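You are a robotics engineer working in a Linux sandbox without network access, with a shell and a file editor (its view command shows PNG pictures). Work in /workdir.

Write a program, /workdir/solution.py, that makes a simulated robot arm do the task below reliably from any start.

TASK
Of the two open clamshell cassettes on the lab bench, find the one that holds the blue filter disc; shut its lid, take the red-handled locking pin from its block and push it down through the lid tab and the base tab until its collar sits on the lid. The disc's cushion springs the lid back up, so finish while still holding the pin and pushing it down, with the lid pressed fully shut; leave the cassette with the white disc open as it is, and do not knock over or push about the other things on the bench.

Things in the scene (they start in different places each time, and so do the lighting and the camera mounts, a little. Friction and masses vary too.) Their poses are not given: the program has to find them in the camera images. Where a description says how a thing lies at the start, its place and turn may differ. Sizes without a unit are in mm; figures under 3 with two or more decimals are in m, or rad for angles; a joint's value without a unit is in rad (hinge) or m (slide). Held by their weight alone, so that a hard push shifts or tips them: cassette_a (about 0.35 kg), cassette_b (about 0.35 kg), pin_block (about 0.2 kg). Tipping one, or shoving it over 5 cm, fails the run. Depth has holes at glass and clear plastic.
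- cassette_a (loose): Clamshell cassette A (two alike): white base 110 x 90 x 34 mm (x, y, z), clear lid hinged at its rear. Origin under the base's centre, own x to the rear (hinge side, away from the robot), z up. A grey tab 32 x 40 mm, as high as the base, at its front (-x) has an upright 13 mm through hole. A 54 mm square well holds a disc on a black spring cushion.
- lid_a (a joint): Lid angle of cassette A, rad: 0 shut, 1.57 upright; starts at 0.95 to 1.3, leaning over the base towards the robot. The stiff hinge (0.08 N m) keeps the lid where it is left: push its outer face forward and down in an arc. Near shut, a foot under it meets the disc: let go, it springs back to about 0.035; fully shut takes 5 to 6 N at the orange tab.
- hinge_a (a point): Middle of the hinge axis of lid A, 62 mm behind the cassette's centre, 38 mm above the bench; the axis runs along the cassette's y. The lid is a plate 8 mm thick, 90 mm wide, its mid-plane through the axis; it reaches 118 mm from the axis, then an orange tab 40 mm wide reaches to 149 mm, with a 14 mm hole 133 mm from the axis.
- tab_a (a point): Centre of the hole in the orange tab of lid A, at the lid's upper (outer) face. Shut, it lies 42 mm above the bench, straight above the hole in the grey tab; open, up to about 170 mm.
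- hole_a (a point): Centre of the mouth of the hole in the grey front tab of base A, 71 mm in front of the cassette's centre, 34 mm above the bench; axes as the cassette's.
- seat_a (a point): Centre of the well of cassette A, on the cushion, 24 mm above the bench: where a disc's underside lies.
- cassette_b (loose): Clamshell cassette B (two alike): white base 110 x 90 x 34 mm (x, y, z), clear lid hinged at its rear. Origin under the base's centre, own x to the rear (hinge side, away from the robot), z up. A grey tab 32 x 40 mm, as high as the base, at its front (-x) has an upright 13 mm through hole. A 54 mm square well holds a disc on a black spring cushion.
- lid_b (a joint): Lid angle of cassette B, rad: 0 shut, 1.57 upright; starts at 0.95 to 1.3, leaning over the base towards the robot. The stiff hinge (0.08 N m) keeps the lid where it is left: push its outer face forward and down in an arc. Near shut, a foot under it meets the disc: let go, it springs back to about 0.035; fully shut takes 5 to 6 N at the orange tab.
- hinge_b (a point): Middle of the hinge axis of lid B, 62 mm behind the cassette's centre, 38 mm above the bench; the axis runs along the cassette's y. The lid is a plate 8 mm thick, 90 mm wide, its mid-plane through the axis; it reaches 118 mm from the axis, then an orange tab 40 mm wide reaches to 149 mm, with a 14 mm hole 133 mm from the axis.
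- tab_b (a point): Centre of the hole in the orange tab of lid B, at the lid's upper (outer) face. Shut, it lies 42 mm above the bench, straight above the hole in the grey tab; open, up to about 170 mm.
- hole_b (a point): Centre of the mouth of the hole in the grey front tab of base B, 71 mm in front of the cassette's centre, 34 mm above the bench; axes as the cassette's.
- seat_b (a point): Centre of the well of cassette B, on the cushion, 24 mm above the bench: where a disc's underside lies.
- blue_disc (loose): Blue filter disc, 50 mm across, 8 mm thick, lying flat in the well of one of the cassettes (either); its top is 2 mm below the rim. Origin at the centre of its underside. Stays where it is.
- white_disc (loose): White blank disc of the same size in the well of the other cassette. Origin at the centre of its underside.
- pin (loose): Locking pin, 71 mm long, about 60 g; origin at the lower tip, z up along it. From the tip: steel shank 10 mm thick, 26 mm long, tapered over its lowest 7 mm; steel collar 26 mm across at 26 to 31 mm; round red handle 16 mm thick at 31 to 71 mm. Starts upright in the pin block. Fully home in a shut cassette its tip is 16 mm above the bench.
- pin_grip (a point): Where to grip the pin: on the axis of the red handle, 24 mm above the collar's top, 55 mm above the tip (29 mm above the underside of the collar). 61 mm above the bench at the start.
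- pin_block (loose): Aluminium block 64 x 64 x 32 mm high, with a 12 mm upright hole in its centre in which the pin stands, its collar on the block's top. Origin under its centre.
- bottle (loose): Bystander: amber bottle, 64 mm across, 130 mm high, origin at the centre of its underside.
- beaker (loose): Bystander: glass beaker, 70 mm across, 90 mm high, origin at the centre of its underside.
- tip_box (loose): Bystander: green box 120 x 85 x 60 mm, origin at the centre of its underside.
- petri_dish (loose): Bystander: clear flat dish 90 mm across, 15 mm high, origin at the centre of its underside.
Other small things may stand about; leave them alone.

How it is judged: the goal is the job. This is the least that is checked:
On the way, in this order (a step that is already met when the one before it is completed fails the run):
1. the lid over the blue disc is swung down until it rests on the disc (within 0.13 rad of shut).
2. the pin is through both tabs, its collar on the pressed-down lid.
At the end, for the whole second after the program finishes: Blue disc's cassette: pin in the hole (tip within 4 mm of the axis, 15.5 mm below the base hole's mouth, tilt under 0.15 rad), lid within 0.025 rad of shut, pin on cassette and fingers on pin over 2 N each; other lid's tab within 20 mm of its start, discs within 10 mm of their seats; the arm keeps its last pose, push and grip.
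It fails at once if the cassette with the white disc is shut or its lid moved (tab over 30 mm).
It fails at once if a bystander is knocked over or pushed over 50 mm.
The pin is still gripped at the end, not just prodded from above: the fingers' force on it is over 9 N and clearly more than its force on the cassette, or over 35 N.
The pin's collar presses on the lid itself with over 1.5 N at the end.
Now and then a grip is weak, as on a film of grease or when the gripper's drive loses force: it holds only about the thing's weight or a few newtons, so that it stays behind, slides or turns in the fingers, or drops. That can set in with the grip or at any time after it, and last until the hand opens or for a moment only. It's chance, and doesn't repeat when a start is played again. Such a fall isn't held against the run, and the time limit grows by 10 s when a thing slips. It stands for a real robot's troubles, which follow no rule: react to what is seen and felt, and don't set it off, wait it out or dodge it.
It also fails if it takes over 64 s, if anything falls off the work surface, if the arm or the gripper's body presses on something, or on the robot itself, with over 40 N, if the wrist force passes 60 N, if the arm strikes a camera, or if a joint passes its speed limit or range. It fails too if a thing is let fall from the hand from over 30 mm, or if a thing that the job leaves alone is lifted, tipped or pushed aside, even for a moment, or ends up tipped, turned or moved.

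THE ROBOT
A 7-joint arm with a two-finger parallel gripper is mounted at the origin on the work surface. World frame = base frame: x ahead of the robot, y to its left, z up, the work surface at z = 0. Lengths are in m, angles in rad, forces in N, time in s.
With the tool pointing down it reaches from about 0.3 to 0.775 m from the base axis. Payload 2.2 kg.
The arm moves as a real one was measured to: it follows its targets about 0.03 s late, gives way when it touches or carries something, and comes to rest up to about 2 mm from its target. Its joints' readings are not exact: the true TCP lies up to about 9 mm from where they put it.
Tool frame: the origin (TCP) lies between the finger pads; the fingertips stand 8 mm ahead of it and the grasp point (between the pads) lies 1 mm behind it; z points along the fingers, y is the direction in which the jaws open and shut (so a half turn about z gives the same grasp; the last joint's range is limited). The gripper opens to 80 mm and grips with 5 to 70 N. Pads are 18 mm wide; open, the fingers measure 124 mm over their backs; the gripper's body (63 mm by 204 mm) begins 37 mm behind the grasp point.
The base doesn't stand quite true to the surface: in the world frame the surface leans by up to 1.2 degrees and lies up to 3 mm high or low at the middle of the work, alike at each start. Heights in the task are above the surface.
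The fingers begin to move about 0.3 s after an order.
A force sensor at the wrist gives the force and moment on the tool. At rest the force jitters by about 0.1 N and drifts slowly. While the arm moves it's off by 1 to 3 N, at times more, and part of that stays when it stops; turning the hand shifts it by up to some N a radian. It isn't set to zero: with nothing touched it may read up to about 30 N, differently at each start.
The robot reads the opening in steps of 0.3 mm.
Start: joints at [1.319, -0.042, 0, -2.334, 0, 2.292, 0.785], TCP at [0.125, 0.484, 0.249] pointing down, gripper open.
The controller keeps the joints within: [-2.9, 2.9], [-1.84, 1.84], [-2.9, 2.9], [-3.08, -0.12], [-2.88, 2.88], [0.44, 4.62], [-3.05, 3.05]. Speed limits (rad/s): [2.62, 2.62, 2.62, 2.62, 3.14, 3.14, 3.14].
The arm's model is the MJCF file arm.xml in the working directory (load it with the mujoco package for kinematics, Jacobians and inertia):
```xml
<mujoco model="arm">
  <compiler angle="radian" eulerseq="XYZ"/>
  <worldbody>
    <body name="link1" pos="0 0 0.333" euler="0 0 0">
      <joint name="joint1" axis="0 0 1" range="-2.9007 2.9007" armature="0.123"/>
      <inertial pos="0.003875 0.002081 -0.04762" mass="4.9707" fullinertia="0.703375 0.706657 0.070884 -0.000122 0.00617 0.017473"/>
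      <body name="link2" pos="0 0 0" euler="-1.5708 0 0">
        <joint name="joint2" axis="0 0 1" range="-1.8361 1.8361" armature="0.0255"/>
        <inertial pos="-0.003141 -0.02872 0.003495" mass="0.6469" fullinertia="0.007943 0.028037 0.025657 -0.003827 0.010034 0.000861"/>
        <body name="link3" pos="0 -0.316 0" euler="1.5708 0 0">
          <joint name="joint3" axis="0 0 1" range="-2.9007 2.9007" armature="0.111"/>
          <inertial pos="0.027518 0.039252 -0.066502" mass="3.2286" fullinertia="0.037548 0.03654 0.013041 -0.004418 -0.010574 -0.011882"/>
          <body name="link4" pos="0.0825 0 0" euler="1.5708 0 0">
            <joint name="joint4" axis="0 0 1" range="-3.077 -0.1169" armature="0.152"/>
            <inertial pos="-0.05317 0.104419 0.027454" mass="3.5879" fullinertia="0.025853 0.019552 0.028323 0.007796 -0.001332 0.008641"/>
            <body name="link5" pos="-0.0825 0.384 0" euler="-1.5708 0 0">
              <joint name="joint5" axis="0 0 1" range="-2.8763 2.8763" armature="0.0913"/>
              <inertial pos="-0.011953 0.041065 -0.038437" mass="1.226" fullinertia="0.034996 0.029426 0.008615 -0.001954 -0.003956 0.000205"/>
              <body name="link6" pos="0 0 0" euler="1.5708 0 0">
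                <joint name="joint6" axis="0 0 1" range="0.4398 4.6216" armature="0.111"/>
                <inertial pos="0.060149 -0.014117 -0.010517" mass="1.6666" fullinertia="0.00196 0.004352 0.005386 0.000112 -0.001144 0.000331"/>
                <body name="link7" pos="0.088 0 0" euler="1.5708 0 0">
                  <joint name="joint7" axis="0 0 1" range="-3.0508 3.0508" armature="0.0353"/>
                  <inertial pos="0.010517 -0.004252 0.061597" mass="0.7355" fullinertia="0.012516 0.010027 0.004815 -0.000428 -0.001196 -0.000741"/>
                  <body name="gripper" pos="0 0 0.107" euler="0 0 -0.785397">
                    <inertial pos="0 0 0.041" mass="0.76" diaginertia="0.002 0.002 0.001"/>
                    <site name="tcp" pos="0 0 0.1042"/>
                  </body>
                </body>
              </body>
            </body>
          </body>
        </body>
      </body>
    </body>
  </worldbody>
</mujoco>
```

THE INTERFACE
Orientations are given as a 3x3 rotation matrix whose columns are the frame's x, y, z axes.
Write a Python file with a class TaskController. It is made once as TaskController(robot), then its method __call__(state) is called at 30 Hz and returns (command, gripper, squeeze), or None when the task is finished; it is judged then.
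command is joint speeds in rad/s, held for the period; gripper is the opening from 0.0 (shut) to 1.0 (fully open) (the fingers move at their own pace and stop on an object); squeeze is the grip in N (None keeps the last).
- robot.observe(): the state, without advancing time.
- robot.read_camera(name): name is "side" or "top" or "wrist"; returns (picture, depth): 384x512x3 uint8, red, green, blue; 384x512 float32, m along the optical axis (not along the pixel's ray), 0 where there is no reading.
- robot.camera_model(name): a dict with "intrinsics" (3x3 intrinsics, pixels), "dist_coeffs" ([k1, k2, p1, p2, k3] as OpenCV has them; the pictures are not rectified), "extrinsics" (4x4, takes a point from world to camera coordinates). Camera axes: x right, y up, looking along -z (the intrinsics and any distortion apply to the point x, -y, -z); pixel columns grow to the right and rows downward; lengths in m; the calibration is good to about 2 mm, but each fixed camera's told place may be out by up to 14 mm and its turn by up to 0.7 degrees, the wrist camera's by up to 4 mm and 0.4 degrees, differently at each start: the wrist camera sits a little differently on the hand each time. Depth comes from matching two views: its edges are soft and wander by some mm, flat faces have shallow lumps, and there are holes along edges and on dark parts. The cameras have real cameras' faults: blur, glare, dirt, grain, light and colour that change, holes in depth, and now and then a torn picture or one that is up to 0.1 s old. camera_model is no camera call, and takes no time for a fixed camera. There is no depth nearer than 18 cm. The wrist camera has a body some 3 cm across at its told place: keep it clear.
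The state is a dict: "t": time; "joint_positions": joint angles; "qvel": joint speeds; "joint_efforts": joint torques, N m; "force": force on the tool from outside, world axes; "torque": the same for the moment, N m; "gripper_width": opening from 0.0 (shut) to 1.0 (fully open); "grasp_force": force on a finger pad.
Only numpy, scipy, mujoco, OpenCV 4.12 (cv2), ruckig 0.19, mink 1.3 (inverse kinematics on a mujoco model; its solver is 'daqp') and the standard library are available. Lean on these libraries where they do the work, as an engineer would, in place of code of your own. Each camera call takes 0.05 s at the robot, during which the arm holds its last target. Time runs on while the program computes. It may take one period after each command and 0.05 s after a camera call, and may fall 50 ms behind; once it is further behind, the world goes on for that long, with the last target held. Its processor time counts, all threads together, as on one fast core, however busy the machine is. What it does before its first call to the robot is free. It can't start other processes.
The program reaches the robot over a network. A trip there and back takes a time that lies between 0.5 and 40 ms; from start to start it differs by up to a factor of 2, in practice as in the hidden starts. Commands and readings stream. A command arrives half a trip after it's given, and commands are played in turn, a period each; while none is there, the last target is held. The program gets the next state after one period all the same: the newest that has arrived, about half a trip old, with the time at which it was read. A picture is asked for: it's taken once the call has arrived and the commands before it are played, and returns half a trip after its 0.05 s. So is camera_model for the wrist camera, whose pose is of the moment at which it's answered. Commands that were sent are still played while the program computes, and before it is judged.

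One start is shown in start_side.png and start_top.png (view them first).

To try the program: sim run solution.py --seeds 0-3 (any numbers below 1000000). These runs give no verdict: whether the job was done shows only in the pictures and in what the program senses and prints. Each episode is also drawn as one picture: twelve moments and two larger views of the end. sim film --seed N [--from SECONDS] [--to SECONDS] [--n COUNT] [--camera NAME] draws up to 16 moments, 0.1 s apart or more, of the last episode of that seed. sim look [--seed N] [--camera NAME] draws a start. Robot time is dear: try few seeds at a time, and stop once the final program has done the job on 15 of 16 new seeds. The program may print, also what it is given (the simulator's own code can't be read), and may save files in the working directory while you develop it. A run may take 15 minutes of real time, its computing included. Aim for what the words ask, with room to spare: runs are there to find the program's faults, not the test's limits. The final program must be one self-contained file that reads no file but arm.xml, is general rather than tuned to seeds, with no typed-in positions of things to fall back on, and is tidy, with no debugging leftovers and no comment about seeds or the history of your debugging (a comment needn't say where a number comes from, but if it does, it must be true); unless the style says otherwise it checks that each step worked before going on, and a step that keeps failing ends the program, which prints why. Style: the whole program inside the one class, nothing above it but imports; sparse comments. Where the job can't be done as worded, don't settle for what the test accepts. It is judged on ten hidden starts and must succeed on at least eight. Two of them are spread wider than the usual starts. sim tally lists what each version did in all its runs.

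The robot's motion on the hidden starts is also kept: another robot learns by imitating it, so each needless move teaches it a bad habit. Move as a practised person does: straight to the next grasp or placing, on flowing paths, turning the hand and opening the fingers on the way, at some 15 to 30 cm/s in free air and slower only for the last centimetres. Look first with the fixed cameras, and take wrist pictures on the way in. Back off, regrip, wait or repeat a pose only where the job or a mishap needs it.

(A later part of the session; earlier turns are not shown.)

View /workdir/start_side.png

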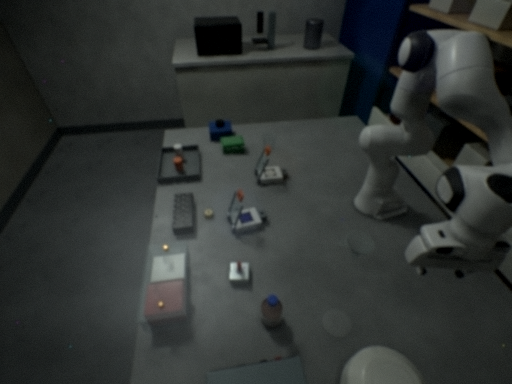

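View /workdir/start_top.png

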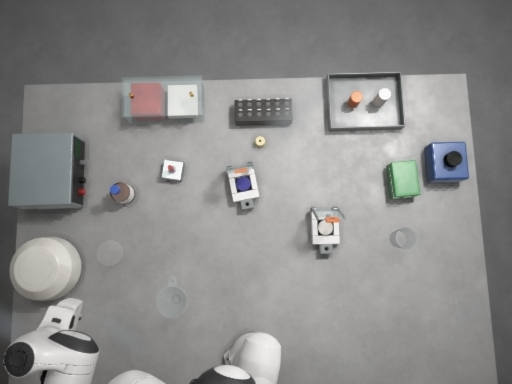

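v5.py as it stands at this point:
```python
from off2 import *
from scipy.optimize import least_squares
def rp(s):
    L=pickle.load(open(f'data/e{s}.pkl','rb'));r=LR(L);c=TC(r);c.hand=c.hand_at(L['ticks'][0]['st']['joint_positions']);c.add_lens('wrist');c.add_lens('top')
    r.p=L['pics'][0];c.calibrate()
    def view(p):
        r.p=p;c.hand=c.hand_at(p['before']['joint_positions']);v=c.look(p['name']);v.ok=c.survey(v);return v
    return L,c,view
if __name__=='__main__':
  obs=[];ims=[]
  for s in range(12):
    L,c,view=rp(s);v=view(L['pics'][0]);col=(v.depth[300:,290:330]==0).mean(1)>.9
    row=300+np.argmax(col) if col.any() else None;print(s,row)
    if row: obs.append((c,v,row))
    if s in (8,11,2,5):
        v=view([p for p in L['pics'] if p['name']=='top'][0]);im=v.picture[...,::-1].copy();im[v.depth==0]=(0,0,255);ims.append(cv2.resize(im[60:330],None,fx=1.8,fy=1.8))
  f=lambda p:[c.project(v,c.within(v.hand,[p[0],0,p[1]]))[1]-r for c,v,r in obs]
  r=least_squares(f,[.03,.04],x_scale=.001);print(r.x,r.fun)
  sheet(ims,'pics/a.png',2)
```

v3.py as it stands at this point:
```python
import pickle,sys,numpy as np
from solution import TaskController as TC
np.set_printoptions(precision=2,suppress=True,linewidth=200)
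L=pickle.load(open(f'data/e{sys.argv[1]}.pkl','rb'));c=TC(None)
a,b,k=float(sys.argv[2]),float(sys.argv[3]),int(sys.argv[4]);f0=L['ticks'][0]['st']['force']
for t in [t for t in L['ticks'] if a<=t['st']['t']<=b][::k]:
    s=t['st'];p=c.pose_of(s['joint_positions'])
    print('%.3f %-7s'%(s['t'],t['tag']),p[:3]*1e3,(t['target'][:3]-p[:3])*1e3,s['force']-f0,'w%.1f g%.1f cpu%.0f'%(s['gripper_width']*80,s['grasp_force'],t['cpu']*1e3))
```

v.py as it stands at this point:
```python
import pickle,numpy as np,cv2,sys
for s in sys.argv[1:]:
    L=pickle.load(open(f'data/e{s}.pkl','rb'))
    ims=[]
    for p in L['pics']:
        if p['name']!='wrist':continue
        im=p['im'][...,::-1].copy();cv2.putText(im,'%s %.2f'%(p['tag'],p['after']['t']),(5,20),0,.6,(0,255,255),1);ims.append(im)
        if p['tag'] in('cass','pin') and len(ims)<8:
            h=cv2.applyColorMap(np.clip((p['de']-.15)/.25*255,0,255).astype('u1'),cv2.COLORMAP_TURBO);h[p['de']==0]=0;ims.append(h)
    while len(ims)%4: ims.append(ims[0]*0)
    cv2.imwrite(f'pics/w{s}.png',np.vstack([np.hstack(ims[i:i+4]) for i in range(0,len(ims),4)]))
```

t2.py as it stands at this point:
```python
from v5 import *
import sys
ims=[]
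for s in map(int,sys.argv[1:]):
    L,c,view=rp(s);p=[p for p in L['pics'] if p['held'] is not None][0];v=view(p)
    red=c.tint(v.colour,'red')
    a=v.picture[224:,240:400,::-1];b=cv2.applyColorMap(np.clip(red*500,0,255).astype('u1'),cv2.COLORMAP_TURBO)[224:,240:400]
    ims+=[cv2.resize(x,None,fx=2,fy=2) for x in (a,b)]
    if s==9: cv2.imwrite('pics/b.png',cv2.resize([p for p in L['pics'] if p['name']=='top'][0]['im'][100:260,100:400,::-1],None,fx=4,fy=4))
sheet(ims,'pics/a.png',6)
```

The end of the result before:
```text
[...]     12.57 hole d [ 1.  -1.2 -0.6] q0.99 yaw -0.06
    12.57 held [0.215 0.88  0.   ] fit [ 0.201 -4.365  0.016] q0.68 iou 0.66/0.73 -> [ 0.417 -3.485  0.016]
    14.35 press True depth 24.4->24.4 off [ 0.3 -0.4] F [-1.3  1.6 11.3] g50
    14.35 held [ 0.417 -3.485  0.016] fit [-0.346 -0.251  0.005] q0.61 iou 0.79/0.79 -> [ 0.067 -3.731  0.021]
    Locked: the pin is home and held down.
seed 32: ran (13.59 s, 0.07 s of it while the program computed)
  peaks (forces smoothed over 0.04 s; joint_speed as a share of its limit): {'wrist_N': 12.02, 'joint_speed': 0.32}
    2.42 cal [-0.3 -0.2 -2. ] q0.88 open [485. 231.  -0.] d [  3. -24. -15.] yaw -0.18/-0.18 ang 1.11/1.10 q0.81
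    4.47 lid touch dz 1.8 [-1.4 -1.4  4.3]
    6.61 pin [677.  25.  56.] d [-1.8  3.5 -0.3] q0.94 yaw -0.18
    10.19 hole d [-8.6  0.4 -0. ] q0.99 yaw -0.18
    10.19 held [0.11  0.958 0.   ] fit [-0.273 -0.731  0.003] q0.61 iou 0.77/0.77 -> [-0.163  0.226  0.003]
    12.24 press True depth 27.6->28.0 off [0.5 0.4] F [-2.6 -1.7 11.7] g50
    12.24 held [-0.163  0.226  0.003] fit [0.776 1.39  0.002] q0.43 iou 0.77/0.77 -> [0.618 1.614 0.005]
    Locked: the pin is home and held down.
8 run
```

```bash
cd /workdir; cat > t4.py <<'E'
from v5 import *
L,c,view=rp(24);tops=[p for p in L['pics'] if p['name']=='top'];ims=[]
for p in tops[:2]:
    v=view(p);cs,b=c.find_things(v);print([(k.frame[:2,3],k.score,k.blue,k.angle) for k in cs],None if b is None else b[:3,3])
    print([(round(s,2),f[:2,3]) for s,f in c.footprints(v,c.BLOCK,(.48,0),(.3,.6),np.arange(0,1.57,.196),.004,8)])
    h=cv2.applyColorMap(np.clip((np.nan_to_num(v.height)+.02)/.12*255,0,255).astype('u1'),cv2.COLORMAP_TURBO);h[v.depth==0]=0
    ims+=[cv2.resize(x[110:260,80:420],None,fx=2.9,fy=2.9) for x in (v.picture[...,::-1],h)]
sheet(ims,'pics/a.png',2)
E
python t4.py; python v3.py 32 2.4 4.9 1 2>&1 | head -5; sed -i 's/c.pose_of(s\[.joint_positions.\])/c.hand_at(s["joint_positions"])[:3,3]/' v3.py;  python v3.py 32 2.4 4.9 2; python v.py 32 27
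```

View /workdir/pics/a.png

```bash
cd /workdir; sim film --seed 32 --from 2.4 --to 5.2 --n 12 --camera wrist
```

```text
[(array([ 0.52, -0.07]), np.float32(0.80467), np.float32(0.008228913), np.float64(0.9800000000000001)), (array([0.5  , 0.145]), np.float32(0.8501046), np.float32(-0.01743281), np.float64(1.1000000000000003))] [ 0.636 -0.236 -0.019]
[(np.float32(0.74), array([ 0.636, -0.236])), (np.float32(0.49), array([0.456, 0.148])), (np.float32(0.48), array([ 0.472, -0.06 ])), (np.float32(0.33), array([0.62 , 0.464])), (np.float32(0.32), array([ 0.564, -0.48 ])), (np.float32(0.3), array([0.516, 0.596])), (np.float32(0.28), array([ 0.404, -0.548])), (np.float32(0.27), array([ 0.632, -0.504]))]
[(array([ 0.523, -0.073]), np.float32(0.8230411), np.float32(-0.021794638), np.float64(0.9600000000000003)), (array([0.503, 0.15 ]), np.float32(0.86624897), np.float32(-0.029792856), np.float64(1.0800000000000003))] [ 0.636 -0.236 -0.019]
[(np.float32(0.68), array([ 0.636, -0.236])), (np.float32(0.51), array([0.46 , 0.148])), (np.float32(0.45), array([ 0.476, -0.064])), (np.float32(0.33), array([0.62 , 0.468])), (np.float32(0.31), array([ 0.564, -0.484])), (np.float32(0.28), array([0.52 , 0.596])), (np.float32(0.27), array([ 0.404, -0.552])), (np.float32(0.25), array([ 0.632, -0.5  ]))]
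Traceback (most recent call last):
  File "/workdir/v3.py", line 7, in <module>
    s=t['st'];p=c.pose_of(s['joint_positions'])
                ~~~~~~~~~^^^^^^^^^^^^^^^^^^^^^^
  File "/workdir/solution.py", line 412, in pose_of
2.417 shut_lid [487.17 261.86 245.07] [ 6.64 -2.81  0.19] [-1.21  0.38 -0.07] w0.3 g0.0 cpu38
2.542 shut_lid [495.43 257.15 244.61] [ 5.31 -2.75 -0.22] [-0.98  1.36  0.01] w0.3 g0.0 cpu0
2.608 shut_lid [499.53 255.04 244.63] [ 7.05 -5.36 -2.45] [-1.6   2.04  0.08] w0.3 g0.0 cpu0
2.675 shut_lid [505.79 250.   243.29] [ 5.73 -5.25 -4.76] [-0.72  1.34  1.14] w0.3 g0.0 cpu0
2.742 shut_lid [511.77 243.14 239.35] [ 3.75 -3.43 -5.93] [-0.11 -0.37  0.49] w0.3 g0.0 cpu0
2.808 shut_lid [516.14 237.07 233.45] [ 2.35 -2.06 -6.75] [0.35 0.36 0.29] w0.3 g0.0 cpu1
2.875 shut_lid [519.22 233.04 226.58] [ 1.15 -2.09 -8.29] [-0.31 -0.05 -0.16] w0.3 g0.0 cpu0
2.942 shut_lid [521.04 230.15 218.57] [  0.32  -2.54 -10.05] [-1.36  0.85  1.2 ] w0.3 g0.0 cpu0
3.008 shut_lid [521.62 227.44 208.86] [ -0.14  -2.24 -10.49] [-0.23 -0.11  0.38] w0.3 g0.0 cpu0
3.075 shut_lid [521.57 224.91 197.96] [-1.43 -0.99 -9.32] [0.35 0.33 0.13] w0.3 g0.0 cpu0
3.142 shut_lid [520.65 223.26 187.2 ] [-3.72  0.56 -7.73] [-1.02  0.46  0.61] w0.3 g0.0 cpu1
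3.208 shut_lid [517.95 223.07 177.58] [-5.89  1.49 -6.8 ] [-0.45 -0.18 -0.6 ] w0.3 g0.0 cpu1
3.275 shut_lid [513.2  223.96 169.26] [-7.5   1.76 -6.7 ] [-1.25 -0.17 -1.35] w0.3 g0.0 cpu0
3.342 shut_lid [506.66 225.3  161.67] [-8.63  1.81 -6.96] [-0.39  0.81  0.6 ] w0.3 g0.0 cpu0
3.408 shut_lid [498.89 227.16 153.92] [-9.6   1.55 -6.87] [ 0.75 -0.7   0.38] w0.3 g0.9 cpu0
3.475 shut_lid [490.42 229.17 146.1 ] [-10.03   1.17  -7.07] [-1.14 -0.39  1.13] w0.3 g0.3 cpu0
3.542 shut_lid [481.28 230.89 138.1 ] [-9.06  0.97 -7.9 ] [-0.5   0.33  1.31] w0.3 g0.3 cpu0
3.608 shut_lid [472.22 232.21 129.95] [-7.25  0.99 -9.37] [-0.21  0.74  0.15] w0.3 g0.2 cpu0
3.675 shut_lid [464.16 233.22 121.35] [ -5.42   1.16 -10.99] [-1.52  1.06  1.09] w0.3 g0.2 cpu1
3.742 shut_lid [457.67 234.19 111.44] [ -3.99   1.16 -11.22] [-1.38  0.32  1.36] w0.3 g0.2 cpu0
3.808 shut_lid [452.71 235.1  100.49] [-2.9   1.01 -9.59] [-1.27 -0.27  1.77] w0.3 g0.2 cpu0
3.875 shut_lid [449.12 235.85  89.9 ] [-2.09  0.8  -7.31] [-0.98  0.28  0.11] w0.3 g0.1 cpu0
3.942 shut_lid [446.69 236.37  80.98] [-1.53  0.66 -5.58] [-0.6  -0.24  0.67] w0.3 g0.1 cpu0
4.008 shut_lid [445.14 236.72  74.03] [-1.09  0.54 -4.58] [-1.1   0.71  0.18] w0.3 g0.1 cpu1
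4.075 shut_lid [444.24 236.92  68.67] [-0.74  0.47 -3.75] [-0.59  0.3   0.12] w0.3 g0.0 cpu0
4.142 shut_lid [443.68 236.93  64.43] [-0.39  0.51 -2.9 ] [-0.3  -0.31  0.54] w0.3 g0.0 cpu0
4.208 shut_lid [443.33 236.81  61.17] [-0.15  0.66 -2.54] [-0.69  0.17  0.03] w0.3 g0.0 cpu1
4.275 shut_lid [443.08 236.66  58.61] [-0.02  0.85 -2.72] [-0.29 -0.15  0.09] w0.3 g0.0 cpu0
4.342 shut_lid [442.93 236.62  56.29] [ 0.03  0.91 -2.99] [-0.55 -0.6   1.13] w0.3 g0.3 cpu0
4.408 shut_lid [442.74 236.71  54.06] [ 0.13  0.85 -3.2 ] [-1.71 -1.5   3.25] w0.3 g1.4 cpu0
4.475 travel  [442.6  236.74  52.31] [ 0.22  0.84 -2.5 ] [-2.23 -1.2   5.22] w0.3 g2.6 cpu2
4.542 travel  [442.62 236.78  51.57] [ 0.2   0.8  -0.49] [-3.57 -1.89  6.49] w0.3 g3.5 cpu0
4.608 travel  [443.   236.99  51.99] [-0.18  0.58  2.47] [-2.35 -0.94  2.82] w0.3 g1.9 cpu0
4.675 travel  [443.71 237.35  53.65] [-0.89  0.23  6.43] [-1.57 -0.04  0.47] w0.3 g0.6 cpu1
4.742 travel  [444.55 237.86  57.73] [-1.73 -0.29 10.22] [-0.21  0.56 -1.43] w0.3 g0.0 cpu1
4.808 travel  [445.33 238.43  65.37] [-2.02 -1.3  12.26] [-0.06 -0.01 -1.1 ] w1.6 g0.0 cpu0
4.875 travel  [445.82 238.69  76.33] [-0.52 -3.37 11.94] [-0.47  0.63 -0.05] w6.7 g0.0 cpu0
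```

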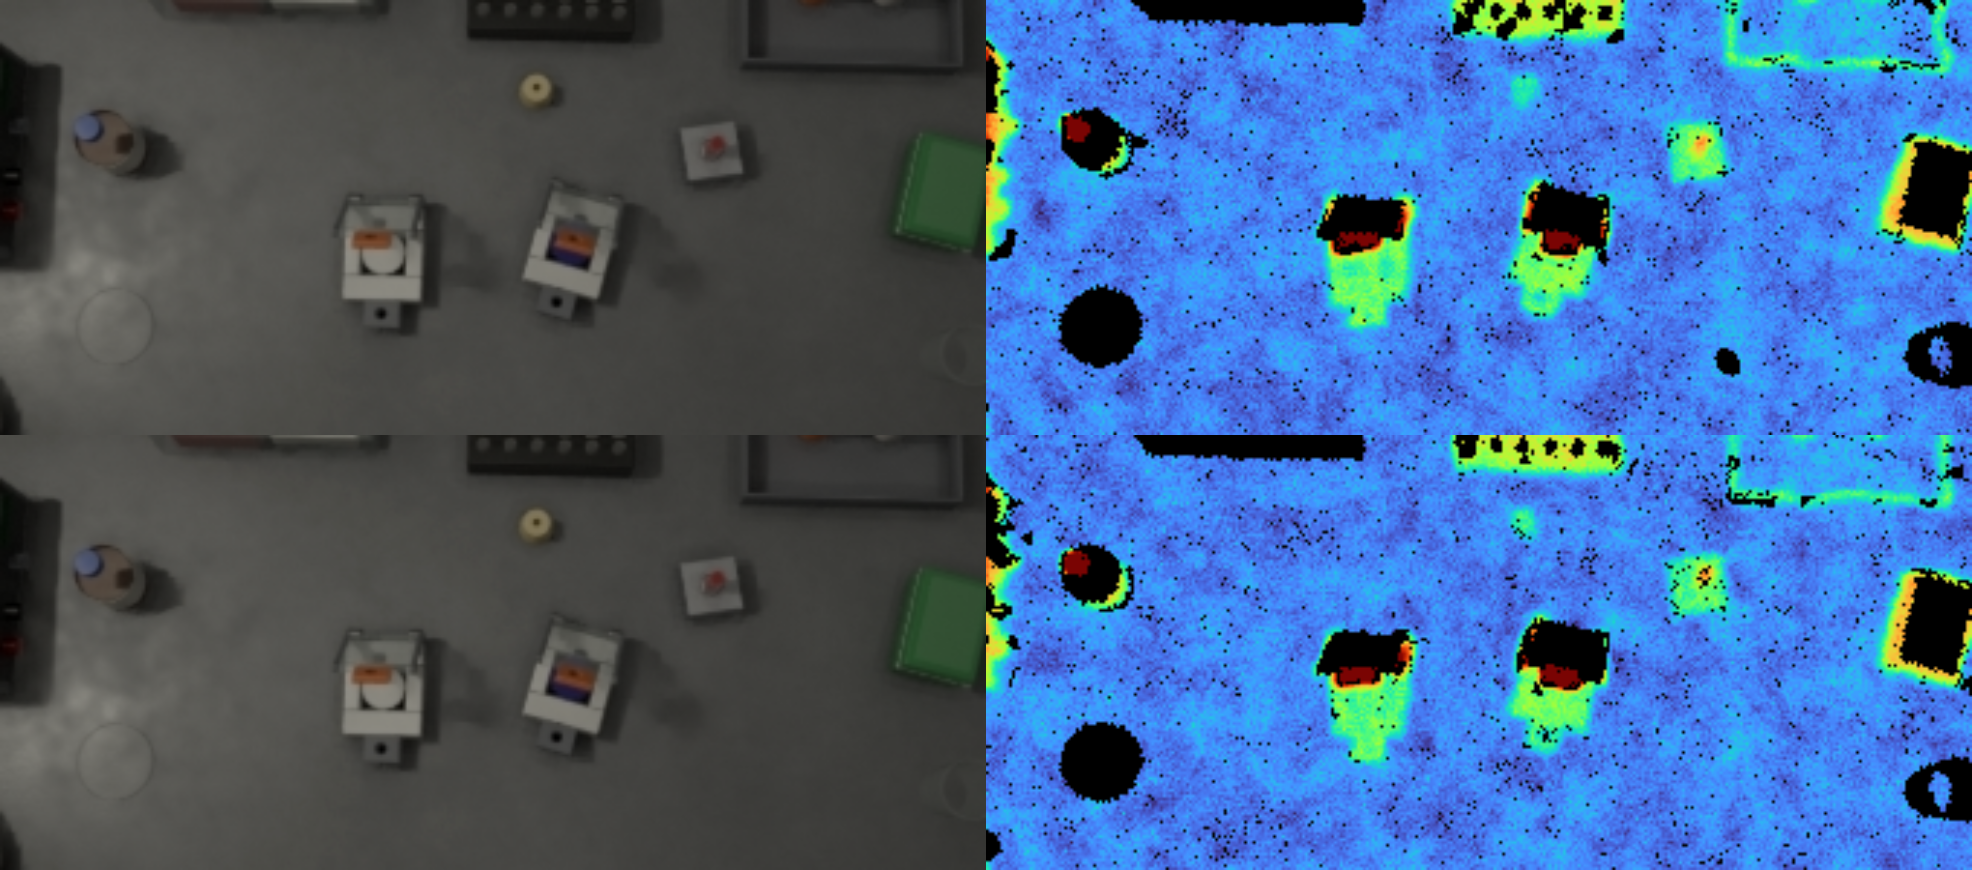

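```text
picture: /workdir/pics/part_0_32.png
```

View /workdir/pics/part_0_32.png

```bash
cd /workdir; cat > t5.py <<'E'
from v5 import *
from types import SimpleNamespace as NS
import sys
# where is the pin block, seen in the lid picture and in the pin picture?  a stale lid picture shifts both alike
for s in map(int,sys.argv[1:]):
    L,c,view=rp(s);p=[p for p in L['pics'] if p['tag']=='shut_lid'][0];T=L['ticks'];k=p['tick']
    P=lambda i:c.hand_at(T[i]['st']['joint_positions'])[:3,3]*1e3
    print(s,'hand speed at picture mm/s',(P(k)-P(k-3))*10)
E
python t5.py 27 32 25
```

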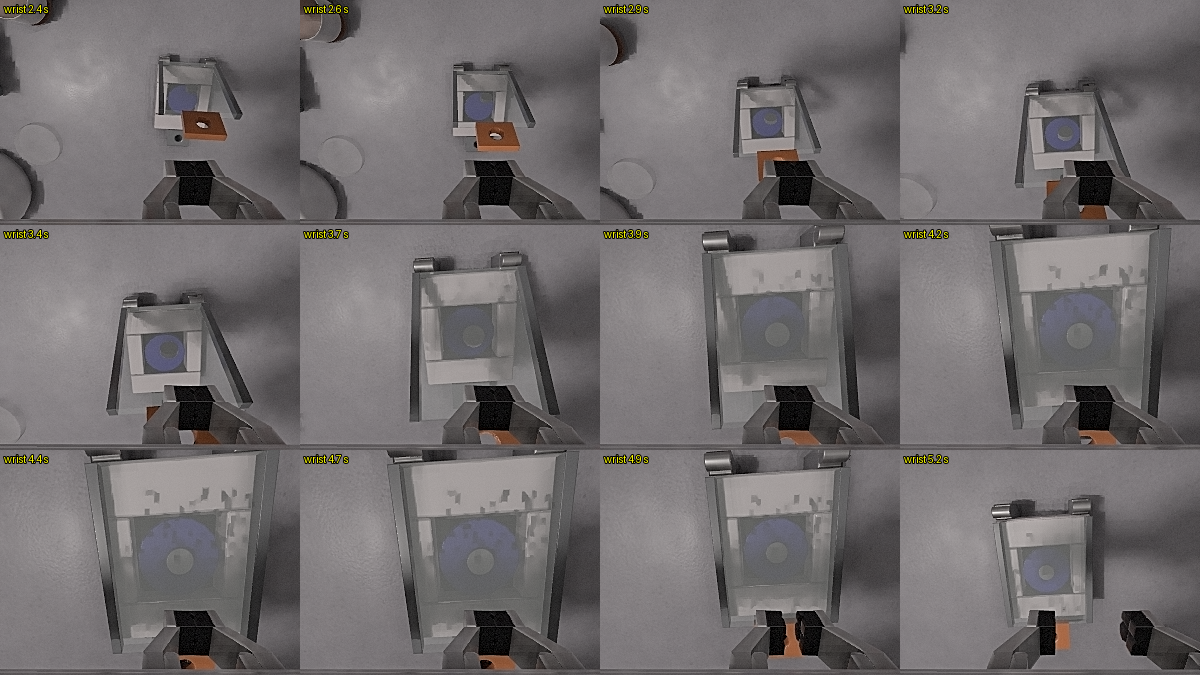

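```text
27 hand speed at picture mm/s [ 127.229 -108.166   -3.432]
32 hand speed at picture mm/s [135.015 -80.158  -1.006]
25 hand speed at picture mm/s [ 116.778 -133.275   -7.262]
```

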